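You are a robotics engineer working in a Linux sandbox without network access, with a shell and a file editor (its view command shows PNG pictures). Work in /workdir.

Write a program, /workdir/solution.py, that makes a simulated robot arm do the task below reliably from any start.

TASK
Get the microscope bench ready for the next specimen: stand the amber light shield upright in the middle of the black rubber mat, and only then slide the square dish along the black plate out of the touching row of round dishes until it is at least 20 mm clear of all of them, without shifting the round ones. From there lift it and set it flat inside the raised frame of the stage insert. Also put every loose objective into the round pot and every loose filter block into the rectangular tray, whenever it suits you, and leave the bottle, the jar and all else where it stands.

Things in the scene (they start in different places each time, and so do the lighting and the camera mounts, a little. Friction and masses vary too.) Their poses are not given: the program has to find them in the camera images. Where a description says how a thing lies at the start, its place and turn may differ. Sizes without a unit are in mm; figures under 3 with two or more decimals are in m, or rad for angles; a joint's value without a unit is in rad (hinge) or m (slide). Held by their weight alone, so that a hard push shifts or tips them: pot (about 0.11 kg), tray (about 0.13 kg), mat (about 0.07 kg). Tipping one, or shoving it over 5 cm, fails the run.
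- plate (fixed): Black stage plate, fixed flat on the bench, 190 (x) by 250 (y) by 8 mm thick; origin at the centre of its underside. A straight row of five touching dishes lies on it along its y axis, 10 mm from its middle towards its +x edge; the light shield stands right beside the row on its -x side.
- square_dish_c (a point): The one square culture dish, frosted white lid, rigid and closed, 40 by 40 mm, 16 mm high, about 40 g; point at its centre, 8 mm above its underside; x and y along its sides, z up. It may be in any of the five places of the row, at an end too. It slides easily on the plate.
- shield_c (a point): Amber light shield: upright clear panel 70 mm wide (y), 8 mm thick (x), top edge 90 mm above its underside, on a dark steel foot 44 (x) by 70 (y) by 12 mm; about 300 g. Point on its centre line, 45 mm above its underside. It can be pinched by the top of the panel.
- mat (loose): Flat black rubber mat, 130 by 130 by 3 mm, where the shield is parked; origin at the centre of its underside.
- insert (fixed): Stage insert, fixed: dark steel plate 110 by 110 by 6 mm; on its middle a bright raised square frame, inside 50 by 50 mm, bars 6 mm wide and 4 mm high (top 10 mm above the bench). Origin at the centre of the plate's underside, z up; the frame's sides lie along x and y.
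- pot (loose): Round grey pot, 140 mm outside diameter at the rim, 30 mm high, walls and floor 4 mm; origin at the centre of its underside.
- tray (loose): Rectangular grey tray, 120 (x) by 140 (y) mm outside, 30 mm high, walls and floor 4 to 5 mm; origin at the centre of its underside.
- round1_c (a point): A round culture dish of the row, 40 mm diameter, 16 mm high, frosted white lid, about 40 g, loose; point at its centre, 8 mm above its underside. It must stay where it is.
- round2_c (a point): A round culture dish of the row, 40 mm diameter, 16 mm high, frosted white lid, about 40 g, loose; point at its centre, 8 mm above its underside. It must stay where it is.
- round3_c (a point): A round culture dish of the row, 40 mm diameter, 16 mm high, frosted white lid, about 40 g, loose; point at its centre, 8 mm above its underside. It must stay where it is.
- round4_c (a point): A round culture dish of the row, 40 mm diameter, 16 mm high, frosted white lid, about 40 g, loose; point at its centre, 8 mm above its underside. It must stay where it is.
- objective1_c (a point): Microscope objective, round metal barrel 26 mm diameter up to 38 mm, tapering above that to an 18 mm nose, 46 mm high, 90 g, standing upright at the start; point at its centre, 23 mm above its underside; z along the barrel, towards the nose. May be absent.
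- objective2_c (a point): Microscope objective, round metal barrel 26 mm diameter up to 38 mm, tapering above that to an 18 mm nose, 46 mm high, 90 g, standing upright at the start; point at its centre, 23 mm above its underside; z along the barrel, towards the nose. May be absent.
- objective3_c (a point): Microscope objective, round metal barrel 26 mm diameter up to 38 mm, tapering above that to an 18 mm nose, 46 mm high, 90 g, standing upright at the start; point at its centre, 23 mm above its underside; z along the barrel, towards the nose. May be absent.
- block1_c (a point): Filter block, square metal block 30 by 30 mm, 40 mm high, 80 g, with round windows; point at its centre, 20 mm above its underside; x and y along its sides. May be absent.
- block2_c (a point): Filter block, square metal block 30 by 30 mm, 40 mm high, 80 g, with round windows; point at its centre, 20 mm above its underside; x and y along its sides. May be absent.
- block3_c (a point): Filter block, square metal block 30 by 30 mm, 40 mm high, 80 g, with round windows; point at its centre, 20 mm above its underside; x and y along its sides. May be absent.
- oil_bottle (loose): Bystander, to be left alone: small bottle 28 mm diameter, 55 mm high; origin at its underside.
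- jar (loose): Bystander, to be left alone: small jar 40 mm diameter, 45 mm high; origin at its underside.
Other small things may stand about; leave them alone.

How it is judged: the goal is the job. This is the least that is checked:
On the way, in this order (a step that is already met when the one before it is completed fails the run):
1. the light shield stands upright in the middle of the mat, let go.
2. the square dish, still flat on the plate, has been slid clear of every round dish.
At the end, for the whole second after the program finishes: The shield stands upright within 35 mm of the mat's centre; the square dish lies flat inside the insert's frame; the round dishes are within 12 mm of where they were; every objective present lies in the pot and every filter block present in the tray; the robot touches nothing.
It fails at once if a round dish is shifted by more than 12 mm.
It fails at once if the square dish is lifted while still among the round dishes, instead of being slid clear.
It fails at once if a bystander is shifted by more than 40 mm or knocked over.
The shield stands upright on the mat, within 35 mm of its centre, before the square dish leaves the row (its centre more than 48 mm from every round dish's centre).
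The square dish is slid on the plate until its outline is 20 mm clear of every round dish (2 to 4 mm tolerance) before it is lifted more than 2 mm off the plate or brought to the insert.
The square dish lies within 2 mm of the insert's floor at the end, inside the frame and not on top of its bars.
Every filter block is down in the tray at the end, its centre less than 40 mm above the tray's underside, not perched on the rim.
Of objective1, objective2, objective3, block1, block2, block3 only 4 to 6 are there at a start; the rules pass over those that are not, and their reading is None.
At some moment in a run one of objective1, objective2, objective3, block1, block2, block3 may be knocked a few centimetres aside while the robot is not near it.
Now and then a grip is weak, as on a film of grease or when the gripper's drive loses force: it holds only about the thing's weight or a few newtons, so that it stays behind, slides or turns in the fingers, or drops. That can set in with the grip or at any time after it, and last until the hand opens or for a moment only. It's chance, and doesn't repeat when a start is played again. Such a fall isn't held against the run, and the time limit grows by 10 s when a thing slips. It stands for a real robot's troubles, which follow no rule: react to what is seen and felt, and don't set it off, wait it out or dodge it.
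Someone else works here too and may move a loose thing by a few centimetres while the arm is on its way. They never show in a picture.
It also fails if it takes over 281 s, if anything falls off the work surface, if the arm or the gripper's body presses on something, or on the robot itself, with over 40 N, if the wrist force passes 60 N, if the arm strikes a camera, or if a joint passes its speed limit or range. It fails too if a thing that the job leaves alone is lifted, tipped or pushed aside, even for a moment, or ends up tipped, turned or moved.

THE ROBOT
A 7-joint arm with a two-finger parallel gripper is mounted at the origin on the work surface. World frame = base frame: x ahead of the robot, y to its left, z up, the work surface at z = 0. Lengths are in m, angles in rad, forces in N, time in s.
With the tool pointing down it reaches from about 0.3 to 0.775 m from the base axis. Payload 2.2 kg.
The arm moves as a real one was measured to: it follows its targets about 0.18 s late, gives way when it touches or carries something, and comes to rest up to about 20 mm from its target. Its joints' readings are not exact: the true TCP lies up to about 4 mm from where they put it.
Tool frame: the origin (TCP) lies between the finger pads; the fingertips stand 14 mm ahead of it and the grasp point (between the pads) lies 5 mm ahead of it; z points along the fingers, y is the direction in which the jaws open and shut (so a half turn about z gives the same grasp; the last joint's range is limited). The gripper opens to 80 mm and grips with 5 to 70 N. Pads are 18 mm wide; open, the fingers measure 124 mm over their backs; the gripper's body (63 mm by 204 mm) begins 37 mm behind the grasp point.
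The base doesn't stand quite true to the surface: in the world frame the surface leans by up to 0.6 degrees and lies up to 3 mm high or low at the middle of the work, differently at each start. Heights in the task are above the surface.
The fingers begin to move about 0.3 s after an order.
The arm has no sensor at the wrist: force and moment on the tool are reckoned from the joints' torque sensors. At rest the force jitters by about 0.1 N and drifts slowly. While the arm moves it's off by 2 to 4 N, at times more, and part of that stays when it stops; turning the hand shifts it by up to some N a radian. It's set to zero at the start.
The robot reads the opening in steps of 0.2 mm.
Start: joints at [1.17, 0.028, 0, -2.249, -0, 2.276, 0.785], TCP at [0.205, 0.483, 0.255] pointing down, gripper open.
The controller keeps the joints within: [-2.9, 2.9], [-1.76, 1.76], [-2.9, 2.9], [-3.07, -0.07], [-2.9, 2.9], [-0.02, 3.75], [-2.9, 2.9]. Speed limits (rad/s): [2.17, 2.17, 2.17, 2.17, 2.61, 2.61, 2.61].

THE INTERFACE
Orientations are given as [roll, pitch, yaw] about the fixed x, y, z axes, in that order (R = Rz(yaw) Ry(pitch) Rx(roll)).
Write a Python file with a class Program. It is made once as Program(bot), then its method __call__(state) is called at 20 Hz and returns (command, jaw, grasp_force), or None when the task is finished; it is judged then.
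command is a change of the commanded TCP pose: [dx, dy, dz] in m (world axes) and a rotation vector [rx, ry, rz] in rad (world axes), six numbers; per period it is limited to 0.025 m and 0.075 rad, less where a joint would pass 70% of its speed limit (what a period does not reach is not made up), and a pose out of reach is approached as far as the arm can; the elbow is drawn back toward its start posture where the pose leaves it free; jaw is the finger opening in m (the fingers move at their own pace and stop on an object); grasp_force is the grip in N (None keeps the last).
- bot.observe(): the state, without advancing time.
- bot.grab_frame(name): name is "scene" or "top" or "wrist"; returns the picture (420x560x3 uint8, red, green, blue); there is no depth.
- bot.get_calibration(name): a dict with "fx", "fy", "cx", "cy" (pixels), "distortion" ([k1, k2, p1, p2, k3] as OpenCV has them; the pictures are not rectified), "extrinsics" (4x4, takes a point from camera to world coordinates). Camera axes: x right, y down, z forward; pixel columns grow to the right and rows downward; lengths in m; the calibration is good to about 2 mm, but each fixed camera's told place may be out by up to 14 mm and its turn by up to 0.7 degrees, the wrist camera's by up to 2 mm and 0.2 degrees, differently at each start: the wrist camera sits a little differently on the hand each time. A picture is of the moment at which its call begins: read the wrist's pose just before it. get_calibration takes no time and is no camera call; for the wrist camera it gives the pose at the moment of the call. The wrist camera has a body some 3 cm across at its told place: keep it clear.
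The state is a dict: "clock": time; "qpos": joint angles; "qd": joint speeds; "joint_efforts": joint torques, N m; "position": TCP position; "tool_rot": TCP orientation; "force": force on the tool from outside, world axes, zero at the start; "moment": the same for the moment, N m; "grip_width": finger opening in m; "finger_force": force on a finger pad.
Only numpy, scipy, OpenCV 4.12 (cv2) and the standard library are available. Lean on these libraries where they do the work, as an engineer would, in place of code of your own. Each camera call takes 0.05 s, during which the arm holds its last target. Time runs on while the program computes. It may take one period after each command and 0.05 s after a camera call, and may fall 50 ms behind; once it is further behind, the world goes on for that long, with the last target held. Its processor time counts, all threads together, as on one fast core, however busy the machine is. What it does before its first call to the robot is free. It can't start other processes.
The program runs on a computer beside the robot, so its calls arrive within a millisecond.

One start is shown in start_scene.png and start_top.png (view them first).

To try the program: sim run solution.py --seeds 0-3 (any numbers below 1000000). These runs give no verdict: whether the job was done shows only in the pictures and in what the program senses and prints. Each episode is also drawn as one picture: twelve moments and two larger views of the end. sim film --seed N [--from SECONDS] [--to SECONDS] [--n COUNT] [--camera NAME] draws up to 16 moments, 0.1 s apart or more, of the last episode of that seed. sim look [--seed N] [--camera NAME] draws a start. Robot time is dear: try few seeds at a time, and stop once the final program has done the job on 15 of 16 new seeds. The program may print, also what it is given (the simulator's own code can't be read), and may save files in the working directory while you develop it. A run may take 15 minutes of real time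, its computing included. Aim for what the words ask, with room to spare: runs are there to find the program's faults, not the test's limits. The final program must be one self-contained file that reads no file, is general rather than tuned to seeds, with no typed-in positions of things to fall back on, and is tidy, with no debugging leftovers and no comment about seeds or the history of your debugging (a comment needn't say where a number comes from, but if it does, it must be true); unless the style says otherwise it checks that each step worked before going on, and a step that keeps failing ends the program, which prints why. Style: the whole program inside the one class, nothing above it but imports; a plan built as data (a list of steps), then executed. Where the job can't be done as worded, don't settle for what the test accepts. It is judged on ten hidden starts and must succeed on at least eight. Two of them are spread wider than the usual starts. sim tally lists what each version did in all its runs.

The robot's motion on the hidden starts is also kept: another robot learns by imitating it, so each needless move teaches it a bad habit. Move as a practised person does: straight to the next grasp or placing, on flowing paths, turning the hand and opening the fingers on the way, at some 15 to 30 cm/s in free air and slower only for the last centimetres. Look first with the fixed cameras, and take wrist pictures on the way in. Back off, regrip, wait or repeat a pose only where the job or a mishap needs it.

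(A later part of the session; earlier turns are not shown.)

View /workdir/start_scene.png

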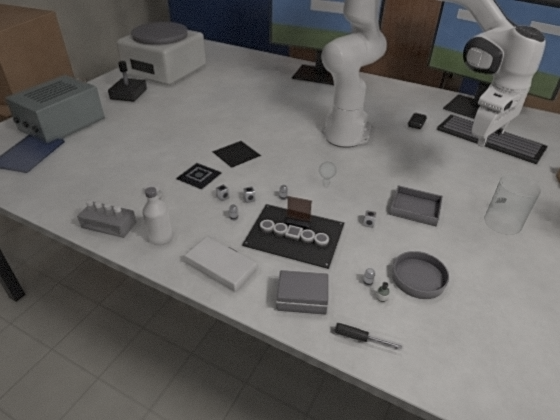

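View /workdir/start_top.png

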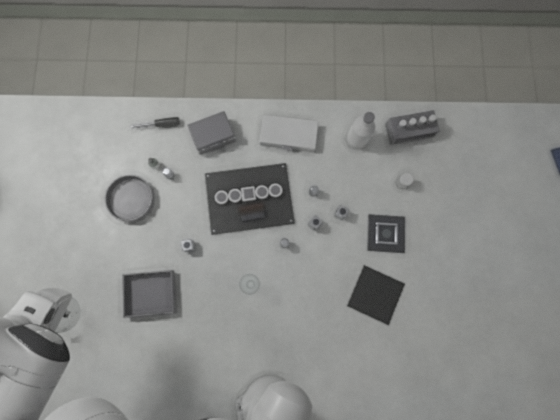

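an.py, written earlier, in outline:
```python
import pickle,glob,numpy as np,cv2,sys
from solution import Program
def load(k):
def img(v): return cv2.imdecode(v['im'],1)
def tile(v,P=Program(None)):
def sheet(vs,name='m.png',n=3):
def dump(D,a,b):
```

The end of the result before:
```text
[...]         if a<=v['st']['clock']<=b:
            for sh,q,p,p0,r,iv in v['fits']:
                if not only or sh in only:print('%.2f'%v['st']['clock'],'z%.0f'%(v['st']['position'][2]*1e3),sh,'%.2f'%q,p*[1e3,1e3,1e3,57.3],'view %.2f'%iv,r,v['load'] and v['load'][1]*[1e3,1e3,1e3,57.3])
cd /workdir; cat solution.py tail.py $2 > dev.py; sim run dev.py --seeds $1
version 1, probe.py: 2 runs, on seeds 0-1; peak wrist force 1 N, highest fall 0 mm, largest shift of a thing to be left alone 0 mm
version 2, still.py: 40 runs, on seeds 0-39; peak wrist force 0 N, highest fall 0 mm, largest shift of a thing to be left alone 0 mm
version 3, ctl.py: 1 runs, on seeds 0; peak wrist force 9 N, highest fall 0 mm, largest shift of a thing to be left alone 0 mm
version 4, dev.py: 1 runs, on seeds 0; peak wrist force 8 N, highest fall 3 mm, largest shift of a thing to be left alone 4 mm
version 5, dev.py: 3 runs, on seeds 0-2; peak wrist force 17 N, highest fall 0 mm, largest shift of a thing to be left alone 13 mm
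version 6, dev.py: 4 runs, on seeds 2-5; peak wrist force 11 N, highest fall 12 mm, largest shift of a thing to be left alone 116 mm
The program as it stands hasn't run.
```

```bash
cd /workdir && sed -n 308,368p solution.py
```

```bash
cd /workdir && sed -n 620,900p solution.py
```

```bash
cd /workdir && sed -n 900,1250p solution.py; ls pics; sim --help; sim tally --help
```

```text
            raise self.Setback("it met something on the way down")
        yield from self.let_go()
        if not self.at_home(thing):
            raise self.Setback("it is not in place after letting go")

    def lower(self, goal):
        """Lowers the load until it is felt to rest."""
        below, pushes, waited = goal - [0, 0, 0.006, 0], [], 0
        while not self.touching(pushes, 4) and waited < 8:
            waited += self.aim[2] < below[2] + 0.001
            self.check_load()
            yield self.steer(below, 0.1, 0.11)

    def release(self, spare):
        """Opens the fingers by `spare`; returns as they begin to move."""
        thing, self.load = self.load, None
        thing.pose = self.held_pose()
        thing.pose[2] = self.support(thing.pose)
        closed = self.state["grip_width"]
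        self.jaw = self.GRIPS[thing.shape][0] + spare
        for _ in range(30):
            yield self.hold()
            if self.state["grip_width"] > closed + 0.0015:
                return
        raise self.Setback("the fingers do not open")

    def let_go(self):
        """Opens the fingers, rises clear of the thing and looks where it stands."""
        thing = self.load
        yield from self.release(0.014)
        top = thing.pose[2] + self.BULK[thing.shape][2] + self.FINGERTIP
        above = np.array([*self.hand[:2], top + 0.06, self.aim[3]])
        for rise in (-0.004, 0.025, 0.05):
            while self.hand[2] < top + rise:
                yield self.steer(above, 0.18)
            if self.sight(self.wrist_view(), thing, 0.02):
                return
        thing.lost = True

    def regrip(self):
        """Answers a grip that has gone weak: sets the load down nearby, if there is room, and grips anew."""
        thing, spot = self.load, self.resting_spot()
        if spot is None:
            return
        while self.apart(self.aim, spot) > 0.004 or self.aim[2] > spot[2] + 0.03:
            self.check_load()
            if not self.weak():
                return
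            yield self.steer(spot if self.apart(self.aim, spot) < 0.015 else [*spot[:2], self.aim[2], spot[3]])
        print(f"Weak grip on the {thing.kind} at {self.state['clock']:.1f} s: gripping it anew")
        self.regrips += 1
        if self.hand[2] > spot[2] + 0.001:
            yield from self.lower(spot)
        yield from self.release(0.012)
        self.goal = np.array([*self.hand[:2], thing.pose[2] + self.GRIPS[thing.shape][1], self.aim[3]])
        yield from self.grasp(thing)

    def resting_spot(self):
        """A hand pose that puts the load down where it came from or on level, free ground just ahead."""
        if self.apart(self.hand, self.load.pose) < 0.008:
            return np.array([*self.hand[:2], self.load.pose[2] - self.grip[2], self.aim[3]])
```

```text
        self.error = error
        position, rotation = self.sent
        turning = Rotation.from_rotvec(lead[3:]) * self.pointing_down(self.aim[3]) * rotation.inv()
        command = np.r_[self.aim[:3] + lead[:3] - [0, 0, self.pressed] - position, turning.as_rotvec()]
        command /= max(1, np.linalg.norm(command[:3]) / 0.0249, np.linalg.norm(command[3:]) / 0.0749,
                       (abs(inverse @ command) / self.JOINT_STEP).max())
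        self.sent = position + command[:3], Rotation.from_rotvec(command[3:]) * rotation
        return command

    def skeleton(self):
        """A point on each joint's axis, the last one the TCP, and the directions of the axes."""
        frame, frames = np.eye(4), []
        for (a, d, alpha), angle in zip(self.LINKS, self.state["qpos"]):
            link = np.eye(4)
            tilt = Rotation.from_euler("x", alpha, degrees=True).as_matrix()
            link[:3, :3], link[:3, 3] = tilt @ self.turn(angle), tilt @ [a, 0, d]
            frame = frame @ link
            frames.append(frame)
        return np.array(frames)[:, :3, 3], np.array(frames)[:, :3, 2]

    @staticmethod
    def pointing_down(yaw):
        return Rotation.from_euler("xyz", [np.pi, 0, yaw])

    # ---------------------------------------------------------------- wrist camera

    def wrist_view(self):
        self.state = self.bot.observe()
        self.looked_at = self.state["clock"]
        calibration = self.bot.get_calibration("wrist")
        view = self.View(calibration)
        view.expose(self.bot.grab_frame("wrist"), 0.8)
        tool, half = Rotation.from_euler("xyz", self.state["tool_rot"]), self.state["grip_width"] / 2
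        for side in (-1, 1):
            corners = [(x, side * (half + y), z) for x in (-0.0115, 0.0115)
                       for y, z in ((-0.003, 0.012), (0.013, 0.012), (-0.003, -0.035), (0.026, -0.035))]
            view.hide(self.state["position"] + tool.apply(corners))
        return view

    def in_view(self, view, thing):
        """Share of the thing's edges that fall in the free part of the picture."""
        pixels = view.project(self.edges(thing.shape, thing.pose, view.eye, 24)[0])
        return view.sample(view.free, pixels[None]).mean()

    def watch(self, target):
        """Takes a wrist picture if there is something to learn from it. True if the target was found."""
        preview = self.View(self.bot.get_calibration("wrist"))
        if self.load is not self.the("shield") and not any(
                self.in_view(preview, thing) > (0.9 if thing.doubtful else 0.55)
                for thing in self.things if thing is target or thing.doubtful):
            return False
        view = self.wrist_view()
        if self.load:
            self.check_grip(view)
        if self.the("dish").seen_at < 0:
            self.register(view, self.the("dish"))
        found = self.sight(view, target, 0.009 if target.kind == "insert" and target.seen_at > 0 else 0.075)
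        others = [thing for thing in self.things if thing not in (target, self.load) and not thing.lost
                  and thing.kind not in ("bottle", "jar") and thing.seen_at < self.looked_at - 3
                  and self.in_view(view, thing) > (0.55 if thing.kind == "plate" else 0.9)]
        for thing in sorted(others, key=lambda other: (not other.doubtful, other.seen_at))[:2]:
            self.sight(view, thing, 0.045 if thing.kind in ("objective", "block") else 0.009)
        for thing in self.things[:]:
            if thing.doubtful and thing.misses >= 3:
                self.dismiss(thing)
        return found

    def dismiss(self, thing):
        """Strikes a false sighting off the list, but keeps clear of whatever stands there."""
        self.things.remove(thing)
        self.things.append(self.Thing("jar", thing.pose))

    def register(self, view, dish):
        """Shifts the survey and the fixed cameras by what the wrist camera shows them to be out."""
        before = dish.pose.copy()
        if self.in_view(view, dish) > 0.9 and self.sight(view, dish, 0.035):
            shift = (dish.pose - before)[:2]
            for thing in self.things:
                if thing.seen_at < 0:
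                    thing.pose[:2] += shift
            for fixed in self.fixed.values():
                fixed.pose[:2, 3] += shift
            self.clutter[:, :2] += shift

    def check_grip(self, view):
        """Measures how the dish or the shield sits in the fingers, and hides the load from other fits."""
        load = self.load
        if load.kind in ("dish", "shield"):
            fits = [self.refine(view, load.shape, self.held_pose() - [0, 0, drop, 0], (9, 5, 2), 0.001)
                    for drop in ((0, 0.007) if load.kind == "shield" else (0,))]
            pose, met, _ = max(fits, key=lambda fit: fit[1])
            if met > 0.6:
                self.grip = np.r_[(pose - self.hand)[:3] @ self.turn(self.hand[3]), pose[3] - self.hand[3]]
        pose = self.held_pose()
        length, width, height, _ = self.BULK[load.shape]
        bodies = [(length, width, 0.012), (0.008, width, height)] if load.kind == "shield" else [(length, width, height)]
        for x, y, z in np.add(bodies, 0.003):
            corners = np.array(list(itertools.product((-x / 2, x / 2), (-y / 2, y / 2), (-0.003, z))))
            view.hide(pose[:3] + corners @ self.turn(pose[3]).T)

    def match(self, view, thing, shape, reach, span):
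        """Best fit of a shape within `reach` and `span` of the thing's pose, as (quality, pose)."""
        length, width, height, period = self.BULK[shape]
        large = shape in self.FLOORS
        level = self.bench if large else self.support

        def settle(pose):
            pose[2] = level(pose)
            pose = self.search([view], shape, pose, self.grid(0.004, 0.001), pose[3:], shrink=2, count=70)[1]
            pose, met, hold = self.refine(view, shape, pose, z_doubt=0.004 if large else 0.001)
            pose[3] = pose[3] if period else thing.pose[3]
            quality = (met + self.scores(view, shape, pose, np.zeros((1, 2)), 1, 70)[0]) / 2
            return (quality + 0.5 * hold, quality, pose) if hold > 0.15 else (0, 0, pose)

        start = thing.pose.copy()
        fits = [settle(start)]
        if thing.seen_at > 0 and fits[0][0] > (1.05 if large else 0.95):
            return fits[0][1:]
        shifts = self.grid(reach, 0.003)
        for other in self.things:
            if not large and other not in (thing, self.load) and not other.lost and other.kind not in self.FLOORS:
                shifts = shifts[(self.outside(other, start[:2] + shifts) > 0.004) | ~shifts.any(axis=1)]
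        step = min(0.2, 0.006 / max(length, width))
        count = int(min(span, period / 2) / step)
        turns = step * np.arange(-count, count + 1)
        shrink = int(np.clip(round(0.0015 * view.focal[0] / (view.eye[2] - start[2] - height / 2)), 2, 6))
        table = np.array([self.scores(view, shape, start + [0, 0, 0, turn], shifts, shrink, 45) for turn in turns])
        scores = table.max(axis=0) - np.hypot(*shifts.T)
        for _ in range(3 if reach > 0.01 else 1):
            index = scores.argmax()
            fits.append(settle(start + [*shifts[index], 0, turns[table[:, index].argmax()]]))
            scores[np.hypot(*(shifts - shifts[index]).T) < 0.005] = -1
        return max(fits, key=lambda fit: fit[0])[1:]

    def sight(self, view, thing, reach):
        """Updates the thing from a wrist picture. True if it was found."""
        share = self.in_view(view, thing)
        if share < 0.35:
            return False
        span = 0.1 if reach < 0.01 else 0.2 if thing.kind in self.FLOORS else 0.4 if thing.kind == "shield" else 0.8
        quality, pose = self.match(view, thing, thing.shape, reach, span)
        if quality < 0.5:
            thing.misses += share > 0.85
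            return False
        self.accept(thing, pose)
        return True

    def accept(self, thing, pose):
        if thing.kind in ("pot", "tray", "mat") and self.apart(pose, thing.pose) > 0.008:
            for rider in self.things:
                if self.HOMES.get(rider.kind) == thing.kind and self.at_home(rider):
                    rider.pose[:2] += (pose - thing.pose)[:2]
        if thing.kind in self.FLOORS:
            self.heights[thing.kind] = pose[:3]
        thing.pose, thing.seen_at = pose, self.looked_at
        thing.misses, thing.doubtful, thing.lost = 0, False, False

    def rediscover(self, view, thing):
        """Searches widely for the thing in every way that it can rest."""
        shapes = [shape for shape in (thing.kind, "lying " + thing.kind) if shape in self.BULK]
        fits = {shape: self.match(view, thing, shape, 0.1, np.pi) for shape in shapes}
        shape = max(fits, key=lambda name: fits[name][0])
        if fits[shape][0] < 0.5:
            return False
        thing.shape = shape
        self.accept(thing, fits[shape][1])
        return True

    def bench(self, place):
        """Height of the bench, from a plane through the heights measured so far."""
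        points = np.reshape(list(self.heights.values()), (-1, 3))
        basis = np.c_[np.ones(len(points)), points[:, :2] - place[:2]]
        return np.linalg.solve(basis.T @ basis + np.diag([0.05, 0.01, 0.01]), basis.T @ points[:, 2])[0]

    def support(self, place):
        """Height of whatever a thing at this place would rest on."""
        for thing in self.things:
            if thing.kind in self.FLOORS and self.outside(thing, place) < 0:
                return self.bench(place) + self.FLOORS[thing.kind]
        return self.bench(place)

    # ---------------------------------------------------------------- fixed cameras

    def fixed_view(self, name, earlier=None):
        view = self.View(self.bot.get_calibration(name))
        view.expose(np.mean([self.bot.grab_frame(name) for _ in range(3)], axis=0), 0.5)
        if earlier:
            view.pose = earlier.pose
        joints, _ = self.skeleton()
        wrist = joints[-1] + [0, 0, 0.07]
        ball = np.array([self.turn(a) @ [1, 0, z] for a in np.arange(12) * np.pi / 6 for z in (-0.7, 0.7)])
        for a, b, radius in ((joints[0] * [1, 1, 0], joints[0], 0.11), (joints[0], joints[2], 0.1),
                             (joints[3], joints[4], 0.1), (joints[4], wrist, 0.115)):
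            view.hide(np.vstack([a + radius * ball, b + radius * ball]))
        return view

    def survey(self):
        self.fixed = {name: self.fixed_view(name) for name in ("top", "scene")}
        views = top, scene = tuple(self.fixed.values())
        for kind in ("plate", "mat", "insert", "pot", "tray"):
            self.things.append(self.Thing(kind, self.find_large(top, kind)))
        plate = self.the("plate")
        before = plate.pose.copy()
        self.align(top, scene, {kind: self.the(kind).pose for kind in ("plate", "mat", "insert")})
        for kind, turns in (("pot", [0]), ("tray", np.add.outer([0, np.pi / 2], np.linspace(-0.1, 0.1, 5)).ravel())):
            thing = self.the(kind)
            thing.pose[:2] += (plate.pose - before)[:2]
            thing.pose = self.search(views, self.distant(kind), thing.pose, self.grid(0.03, 0.003),
                                     thing.pose[3] + turns, count=60)[1]

        frame = self.turn(plate.pose[3])
        row = [plate.pose + [*(frame @ [0.01, 0.04 * k, 0.008]), 0] for k in range(-2, 3)]
        fits = [{shape: self.search([top], shape, pose, self.grid(0.004, 0.001), pose[3:], count=60)
                 for shape in ("dish", "round")} for pose in row]
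        square = np.argmax([fit["dish"][0] - fit["round"][0] for fit in fits])
        for index, fit in enumerate(fits):
            kind = "dish" if index == square else "round"
            self.things.append(self.Thing(kind, fit[kind][1]))
        beside = row[square] + [*(frame @ [-0.052, 0, 0]), 0]
        shield = self.search(views, "shield", beside, self.grid(0.04, 0.002), beside[3] + np.linspace(-0.2, 0.2, 9), count=80)[1]
        self.things.append(self.Thing("shield", shield))
        self.find_small(top, scene, True)
        self.find_clutter(top)

    def find_large(self, top, kind):
        """Pose of a large thing, by correlating its outline with a map of the bench from the top camera."""
        step, (_, _, height, period) = 0.004, self.BULK[kind]
        chart = self.chart(step)
        vacant = abs(np.linalg.norm(chart, axis=2) - 0.53) < 0.25
        for other in self.things:
            if other.kind in self.FLOORS and other.kind != kind:
                vacant &= self.outside(other, chart) > 0.045
        level = top.sample(top.level, top.project(chart + [0, 0, 0.85 * height]))
        field = cv2.GaussianBlur(top.directions(level, 0 * level, 0.04), (0, 0), 0.7)
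        spectra = fft.rfft2(field.transpose(2, 0, 1))
        darkness = np.median(level) - cv2.blur(cv2.dilate(level, np.ones((9, 9))), (15, 15))
        best = (-1,)
        for yaw in np.arange(-period / 2, period / 2 + 0.01, 0.1):
            points, directions, shades = self.edges(self.distant(kind), [0, 0, 0, yaw], np.array([0, 0, 1]), 200)
            template = np.zeros(field.shape, np.float32)
            np.add.at(template, tuple(np.int32(np.round(-points[:, :2] / step)).T),
                      self.pattern(directions[:, :2] * [-1, 1], shades) / len(points))
            score = fft.irfft2((spectra * fft.rfft2(template.transpose(2, 0, 1))).sum(axis=0), level.shape)
            score = vacant * (score + (0.6 * darkness if kind == "mat" else 0))
            cell = np.unravel_index(score.argmax(), score.shape)
            best = max(best, (score[cell], *chart[cell], yaw))
        if best[0] < 0.3:
            raise self.Setback(f"the {kind} cannot be seen")
        return self.refine(top, self.distant(kind), best[1:], (2, 2, 1.5), z_doubt=1e-5)[0]

    def align(self, top, scene, flat):
        """Adjusts both fixed cameras, and the poses of the flat things, until all agree."""
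        views, told, poses = (top, scene), (top.pose.copy(), scene.pose.copy()), list(flat.values())
        plate = flat["plate"]
        shift = self.search([scene], "plate", plate, self.grid(0.07, 0.005), plate[3:], shrink=2)[1] - plate
        sightings = [(pose.copy(), self.search([scene], shape, pose + shift, self.grid(0.026, 0.002), pose[3:])[1])
                     for shape, pose in flat.items()]

        def misses(values):
            for view, pose, own in zip(views, told, values[:12].reshape(2, 6)):
                view.pose[:3, :3] = Rotation.from_rotvec(own[3:]).as_matrix() @ pose[:3, :3]
                view.pose[:3, 3] = pose[:3, 3] + own[:3]
            for pose, own in zip(poses, values[12:].reshape(-1, 3)):
                pose[[0, 1, 3]] = own
            return np.concatenate([values[:12] / 0.01] + [
                weights * ((view.project(pose[:3] + local @ self.turn(pose[3]).T) * normals).sum(axis=1) - edge)
                for view, pose, local, normals, edge, weights in matches])

        solution = np.r_[np.zeros(12), np.ravel([pose[[0, 1, 3]] for pose in poses])]
        for reach in (2.5, 1.5):
            matches = []
            for (shape, pose), pair in zip(flat.items(), sightings):
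                for view, seen in zip(views, pair):
                    points, pixels, normals, offsets, weights, _ = self.nearest_edges(view, shape, seen, reach)
                    matches.append((view, pose, (points - seen[:3]) @ self.turn(seen[3]), normals,
                                    (pixels * normals).sum(axis=1) + offsets, weights))
            solution = least_squares(misses, solution, loss="soft_l1", x_scale=0.01, max_nfev=8).x
            misses(solution)
            sightings = [(pose, pose) for pose in poses]

    def cues(self, top, scene, places):
```

```text
    def cues(self, top, scene, places):
        """Evidence for a bottle, a block, an objective and a jar at each of some neighbouring places."""
        middle = np.array([*places[:, :2].mean(axis=0), 0, 0])

        def ring(view, radius, height, count, half=np.pi, image=None):
            angles = np.arctan2(*(view.eye - middle[:3])[1::-1]) + half * np.linspace(-1, 1, 2 * count + 1)[1::2]
            circle = np.c_[radius * np.cos(angles), radius * np.sin(angles), np.full(count, height)] / 1000
            return view.sample(view.level if image is None else image, view.project(places[:, None] + circle))

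        def edge(view, shape, count=36):
            return self.scores(view, shape, middle, places[:, :2] - middle[:2], count=count)

        def dark_foot(view):
            above, foot, below = (ring(view, r, z, 7, 1.5) for r, z in ((7, 11), (13, 4), (20, 0)))
            return np.tanh((np.minimum(above, below) - foot) / 0.06).clip(-0.3, 1).mean(axis=1)

        window = np.percentile(ring(top, 13, 40, 12), 15, axis=1) - ring(top, 5, 40, 5).max(axis=1)
        green = ring(top, 8, 38, 6, image=top.green).mean(axis=1) + 0.1 * window.clip(-0.3, 0)
        objective = (0.9 * dark_foot(top) + 1.15 * dark_foot(scene) + 1.1 * edge(top, "nose", 14)
                     + 1.1 * edge(top, "silhouette") + 2.5 * edge(scene, "silhouette"))
        mottling = np.hstack([ring(top, 6, 45, 4), ring(top, 14, 45, 10)]).std(axis=1)
        jar = edge(top, "jar") + 0.5 * edge(top, "lid") + 0.5 * edge(scene, "jar") - 10 * mottling
        return np.c_[green, window, objective, jar]

    def find_small(self, top, scene, first):
        """Adds the small things that stand on the bare bench and are not yet known."""
        chart = self.chart(0.0025)
        detail = top.sample(cv2.blur(np.hypot(*top.slopes(top.level)), (9, 9)) * top.free,
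                            top.project(chart + [0, 0, 0.025]))
        places = chart[(detail > 0.012) & (chart[..., 0] > 0.2) & (chart[..., 0] < 0.77)]
        places = places[abs(np.hypot(*places[:, :2].T) - 0.58) < 0.3]
        for thing in self.things:
            places = places[self.outside(thing, places) > 0.015]
        tiles = (places[:, :2] // 0.075) @ [100, 1]
        cues = np.zeros((len(places), 4))
        for tile in np.unique(tiles):
            cues[tiles == tile] = self.cues(top, scene, places[tiles == tile])
        vacant = np.ones(len(places), bool)
        reachable = (np.hypot(*places[:, :2].T) < 0.775) & (places[:, 0] < 0.745)
        # Kind, its cue, the least evidence, how many there can be, and whether the find needs confirming.
        rounds = [("bottle", 0, np.median(cues[:, 0]) + 0.025, 1, False), ("block", 1, 0.23, 3, False),
                  ("jar", 3, 0.7, 1, False), ("objective", 2, 2.6, 3, False), ("jar", 3, 0.33, 1, False),
                  ("objective", 2, 1.7, 3, True), ("block", 1, 0.17, 3, True)]
        for kind, cue, least, most, doubtful in rounds:
            while sum(thing.kind == kind for thing in self.things) < most and (first or not doubtful):
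                scores = np.where(vacant & (reachable | (kind not in self.HOMES)), cues[:, cue], -1)
                if scores.max(initial=-1) < least:
                    break
                pose = np.array([*places[scores.argmax()], 0])
                if kind == "block":
                    pose = self.search((top, scene), kind, pose, self.grid(0.003, 0.0015), np.radians(np.arange(0, 90, 6)))[1]
                self.things.append(self.Thing(kind, pose, doubtful or not first))
                vacant &= np.linalg.norm(places - pose[:3], axis=1) > 0.038

    def find_clutter(self, top):
        """Takes whatever else shows detail from above, glass included, for a tall obstacle."""
        chart = self.chart(0.008)
        detail = cv2.blur(abs(top.detail()), (7, 7)) * top.free
        marked = top.sample(detail, top.project(chart + [0, 0, 0.04])) > 0.007
        for thing in self.things:
            marked &= self.outside(thing, chart) > 0.02 + self.BULK[thing.shape][2]
        marked = cv2.morphologyEx(np.uint8(marked), cv2.MORPH_OPEN, np.ones((3, 3))) > 0
        self.clutter = chart[::2, ::2][marked[::2, ::2]] + [0, 0, self.CLUTTER_HEIGHT]

    def changes(self):
        """The three likeliest places where something has appeared since the survey."""
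        chart = self.chart(0.005)
        evidence = []
        for name, earlier in self.fixed.items():
            view = self.fixed_view(name, earlier)
            new = cv2.blur(np.minimum(abs(view.detail()), abs(view.detail() - earlier.detail())), (7, 7))
            pixels = view.project(chart + [0, 0, 0.018])
            evidence.append(np.where(view.sample(view.free, pixels) > 0.99, view.sample(new, pixels), np.nan))
        scores = np.nan_to_num(np.fmin(*evidence)) * (abs(np.linalg.norm(chart, axis=2) - 0.53) < 0.28)
        for thing in self.things:
            if thing.kind not in self.FLOORS and not thing.lost:
                scores[self.outside(thing, chart) < 0.015] = 0
        spots = []
        while len(spots) < 3 and scores.max() > 0.008:
            spots.append(chart[np.unravel_index(scores.argmax(), scores.shape)][:2])
            scores[np.linalg.norm(chart[..., :2] - spots[-1], axis=2) < 0.07] = 0
        return spots

    def resurvey(self, thing):
        """Looks for a displaced mat or container with the fixed cameras."""
        views = [self.fixed_view(name, earlier) for name, earlier in self.fixed.items()]
        turns = np.linspace(-0.4, 0.4, 11) * bool(self.BULK[thing.shape][3])
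        thing.pose = self.search(views, self.distant(thing.kind), thing.pose, self.grid(0.1, 0.003),
                                 thing.pose[3] + turns)[1]
        thing.lost = False

    def review(self):
        """Checks with the fixed cameras that no part has been left on the bench."""
        self.find_small(*(self.fixed_view(name, earlier) for name, earlier in self.fixed.items()), False)

    # ---------------------------------------------------------------- edge models

    @staticmethod
    def apart(a, b):
        return np.hypot(a[0] - b[0], a[1] - b[1])

    @staticmethod
    def wrap(angle, period):
        return (angle + period / 2) % period - period / 2

    @staticmethod
    def turn(yaw):
        c, s = np.cos(yaw), np.sin(yaw)
        return np.array([[c, -s, 0], [s, c, 0], [0, 0, 1]])

    @staticmethod
    def grid(reach, step):
        count = round(reach / step)
        shifts = np.mgrid[-count:count + 1, -count:count + 1].reshape(2, -1).T
        return step * shifts[np.hypot(*shifts.T) <= count + 0.5]

    @staticmethod
    def chart(step):
        """Bench points on a grid that covers the arm's reach."""
        x, y = np.meshgrid(np.arange(0.1, 0.899, step), np.arange(-0.768, 0.767, step), indexing="ij")
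        return np.dstack([x, y, 0 * x])

    def distant(self, kind):
        """The model for the fixed cameras, which do not resolve thin rims."""
        return "distant " + kind if "distant " + kind in self.SHAPES else kind

    def edges(self, shape, pose, eye, count):
        """Points, directions and shades of the edges seen from the eye; pose is (x, y, z, yaw)."""
        frame, origin = self.turn(pose[3]), np.array(pose[:3], float)
        if shape == "lying objective":
            shape, origin = "objective", origin + frame @ [-0.023, 0, 0.013]
            frame = frame @ [[0, 0, 1], [0, 1, 0], [-1, 0, 0]]
        eye = (eye - origin) @ frame * 1000
        bearing = np.arctan2(eye[1], eye[0])
        spacing = sum(2 * (size[0] + size[1]) if form in ("rect", "box", "slab") else 5 * size[0]
                      for form, _, *size in self.SHAPES[shape]) / count
        lines, rows = [], []
        for form, shade, *size in self.SHAPES[shape]:
            if form in ("rect", "box", "slab"):
                x, y = size[0] / 2, size[1] / 2
                corners = [(x, -y), (x, y), (-x, y), (-x, -y)]
                facing = [eye[0] > x, eye[1] > y, eye[0] < -x, eye[1] < -y]
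                for i in range(4):
                    a, b = corners[i], corners[(i + 1) % 4]
                    if form != "slab" or not facing[i]:
                        lines.append(([*a, size[-1]], [*b, size[-1]], shade))
                    if form != "rect" and facing[i]:
                        lines.append(([*a, size[2]], [*b, size[2]], shade))
                    if form == "box" and facing[i] != facing[i - 1]:
                        lines.append(([*a, size[2]], [*a, size[3]], 0))
                continue
            radius = size[0]
            half = np.arccos(min(1, radius / max(np.hypot(*eye[:2]), 1e-6)))
            if form == "barrel":
                for angle in (bearing - half, bearing + half) if half > 1 else ():
                    foot = radius * np.cos(angle), radius * np.sin(angle)
                    lines.append(([*foot, size[1]], [*foot, size[2]], 0))
            else:
                half = np.pi if form == "disc" and eye[2] > size[1] else half
                number = int(2 * half * radius / spacing)
                angles = bearing + half * (2 * (np.arange(number) + 0.5) / max(number, 1) - 1)
                c, s, one = np.cos(angles), np.sin(angles), np.ones(number)
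                rows.append(np.c_[radius * c, radius * s, size[1] * one, -s, c, 0 * one, shade * one])
        for a, b, shade in lines:
            along = np.subtract(b, a)
            length = np.linalg.norm(along)
            number = max(1, int(length / spacing))
            rows.append(np.c_[a + np.outer((np.arange(number) + 0.75) / (number + 0.5), along),
                              np.tile([*along / length, shade], (number, 1))])
        rows = np.vstack(rows)
        return origin + rows[:, :3] @ frame.T / 1000, rows[:, 3:6] @ frame.T, rows[:, 6]

    def marks(self, view, shape, pose, count):
        """Edge points with their pixels, their outward normals in the picture and their shades."""
        points, directions, shades = self.edges(shape, pose, view.eye, count)
        pixels = view.project(points)
        along = view.project(points + 0.001 * directions) - pixels
        normals = along[:, ::-1] * [-1, 1] / (np.linalg.norm(along, axis=1, keepdims=True) + 1e-9)
        return points, pixels, normals, shades

    @staticmethod
    def pattern(normals, shades):
        """What the direction field should read at each edge point."""
        x, y = normals.T
        return np.c_[x * x - y * y, 2 * x * y, shades * x, shades * y] / (1 + abs(shades[:, None]))

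    def scores(self, view, shape, pose, shifts, shrink=1, count=36):
        """How well the shape's edges match the picture for each horizontal shift of the pose."""
        points, _, normals, shades = self.marks(view, shape, pose, count)
        pixels = view.project(points + np.c_[shifts, np.zeros(len(shifts))][:, None])
        found, free = (view.sample(image, (pixels + 0.5) / shrink - 0.5) for image in view.field(shrink))
        agreement = found.reshape(len(shifts), -1) @ np.float32(self.pattern(normals, shades).ravel())
        return agreement / np.maximum(free.sum(axis=1), 0.6 * len(points))

    def search(self, views, shape, pose, shifts, yaws, **options):
        """Best score and pose among the given shifts and yaws, over all the views."""
        table = np.array([sum(self.scores(view, shape, [*pose[:3], yaw], shifts, **options) for view in views)
                          for yaw in yaws]) / len(views)
        i, j = np.unravel_index(table.argmax(), table.shape)
        return table[i, j], np.array([*(pose[:2] + shifts[j]), pose[2], yaws[i]])

    def nearest_edges(self, view, shape, pose, reach):
        """For each model point, the picture's edge along its normal: offset in pixels and weight."""
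        points, pixels, normals, shades = self.marks(view, shape, pose, 70)
        steps = np.arange(-reach - 1.5, reach + 1.6, 0.5)
        across = pixels[:, None] + steps[:, None] * normals[:, None]
        sideways = 1.5 * normals[:, None, ::-1] * [1, -1]
        strength = 0
        for image in (view.amber, view.light):
            left, middle, right = lanes = np.array([view.sample(image, across + k * sideways) for k in (-1, 0, 1)])
            if image is view.light:
                lanes /= middle.mean(axis=1, keepdims=True) + 1
            profile = (left + middle + right) / 3
            rise = profile[:, 4:] - profile[:, :-4]
            strength = strength + rise ** 2 - 0.5 * (left - right)[:, 2:-2] ** 2
        strength, steps = np.sqrt(np.maximum(strength, 0)) * (rise * shades[:, None] >= 0), steps[2:-2]
        seen = view.sample(view.free, across).min(axis=1) > 0.99
        peaks = (strength[:, 1:-1] >= strength[:, :-2]) & (strength[:, 1:-1] > strength[:, 2:])
        merit = peaks * np.sqrt(strength[:, 1:-1]) * np.exp(-0.5 * (steps[1:-1] / reach) ** 2)
        rows, best = np.arange(len(points)), merit.argmax(axis=1) + 1
        before, peak, after = (strength[rows, best + k] for k in (-1, 0, 1))
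        offsets = steps[best] + 0.25 * np.clip((after - before) / (abs(2 * peak - before - after) + 1e-6), -1, 1)
        weights = seen * peaks[rows, best - 1] * peak ** 2 / (peak ** 2 + 0.04 ** 2)
        return points, pixels, normals, offsets, weights, seen

    def refine(self, view, shape, pose, reaches=(5, 3, 2, 2), z_doubt=0.003):
        """Pulls a pose onto the nearest edges.

        Returns it, the share of the edges in view that it meets, and the share of all its edges
        that it meets in the direction in which they hold it least.
        """
        start, pose = np.array(pose, float), np.array(pose, float)
        prior = 1 / np.array([0.02, 0.02, z_doubt, 0.3]) ** 2
        for reach in reaches:
            points, pixels, normals, offsets, weights, seen = self.nearest_edges(view, shape, pose, reach)
            motions = [*np.eye(3), np.cross([0, 0, 1], points - pose[:3])]
            jacobian = np.transpose([((view.project(points + 1e-4 * motion) - pixels) * normals).sum(axis=1) / 1e-4
                                     for motion in motions])
            miss = offsets
            for scale in (reach, reach / 2, 0.7):
                weighted = jacobian.T * weights / (1 + (miss / scale) ** 2) / 4
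                change = np.linalg.solve(weighted @ jacobian + np.diag(prior),
                                         weighted @ offsets + prior * (start - pose))
                miss = offsets - jacobian @ change
            pose += change
        met = weights * (abs(miss) < 1.3)
        hold = np.linalg.solve(normals.T @ normals, normals.T * met @ normals)
        return pose, met.sum() / max(seen.sum(), 0.3 * len(seen)), np.linalg.eigvals(hold).real.min()
film_2_0.png
film_2_1.png
film_43_0.png
film_44_0.png
film_47_0.png
film_47_1.png
film_47_2.png
film_51_2.png
film_51_3.png
film_51_4.png
film_51_5.png
look_1.png
look_2.png
look_3.png
look_4.png
look_5.png
look_6.png
look_7.png
look_8.png
usage: sim [-h] {run,look,film,tally} ...

positional arguments:
  {run,look,film,tally}

options:
  -h, --help            show this help message and exit
usage: sim tally [-h] [program]

positional arguments:
  program

options:
  -h, --help  show this help message and exit
```

View /workdir/pics/film_51_2.png

```bash
cd /workdir && ls r; cat > cmp.py <<'E'
from an import *
import sys
rows=[]
for k in sys.argv[1:]:
    D=load(k); T=[v for v in D['V'] if v['name']=='top']; S=[v for v in D['V'] if v['name']=='scene']
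    rows.append(np.hstack([cv2.convertScaleAbs(img(v)[...,::-1],alpha=1.3) for v in (T[0],T[-1],S[-1])]))
    print(k,[e for e in D['E']][-1])
cv2.imwrite('m.png',np.vstack(rows))
E
python3 cmp.py 12240 12241 12242 12247
```

View /workdir/m.png

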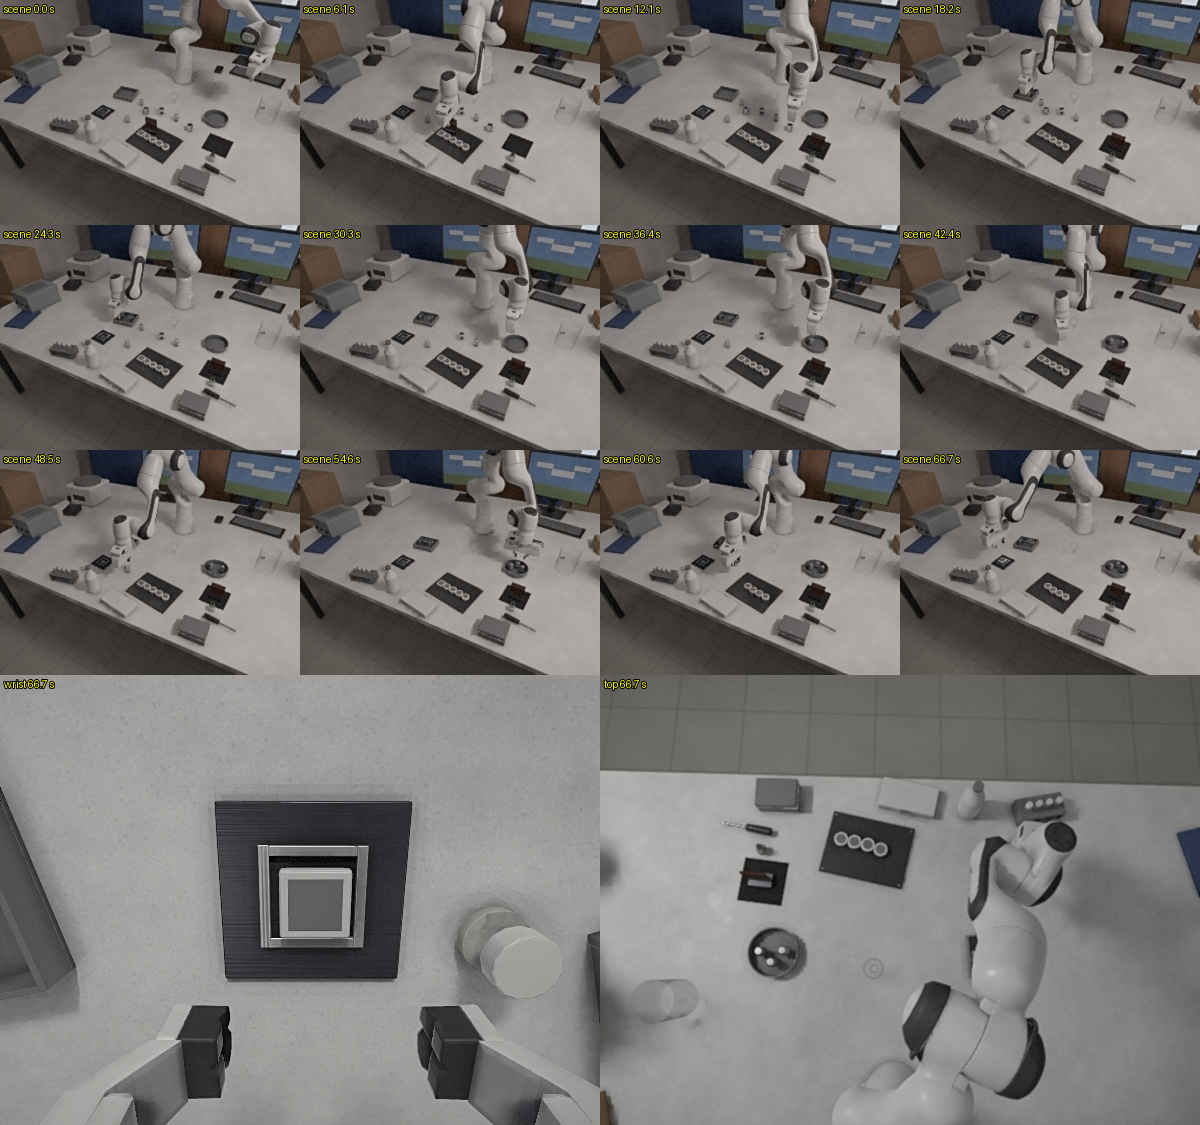

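```text
000_22073.pkl
001_22075.pkl
002_22077.pkl
003_12247.pkl
004_12241.pkl
005_12242.pkl
006_12240.pkl
12240 (64.6583, 'END #12240', ['dish', 'shield', 'block', 'block', 'block', 'objective', 'objective', 'objective'], 'cpu max', 0.44)
12241 (64.25, 'END #12241', ['dish', 'shield', 'block', 'block', 'block', 'objective', 'objective', 'objective'], 'cpu max', 0.425)
12242 (60.3083, 'END #12242', ['dish', 'shield', 'block', 'block', 'block', 'objective', 'objective'], 'cpu max', 0.363)
12247 (54.3833, 'END #12247', ['dish', 'shield', 'block', 'block', 'block', 'objective', 'objective'], 'cpu max', 0.439)
```

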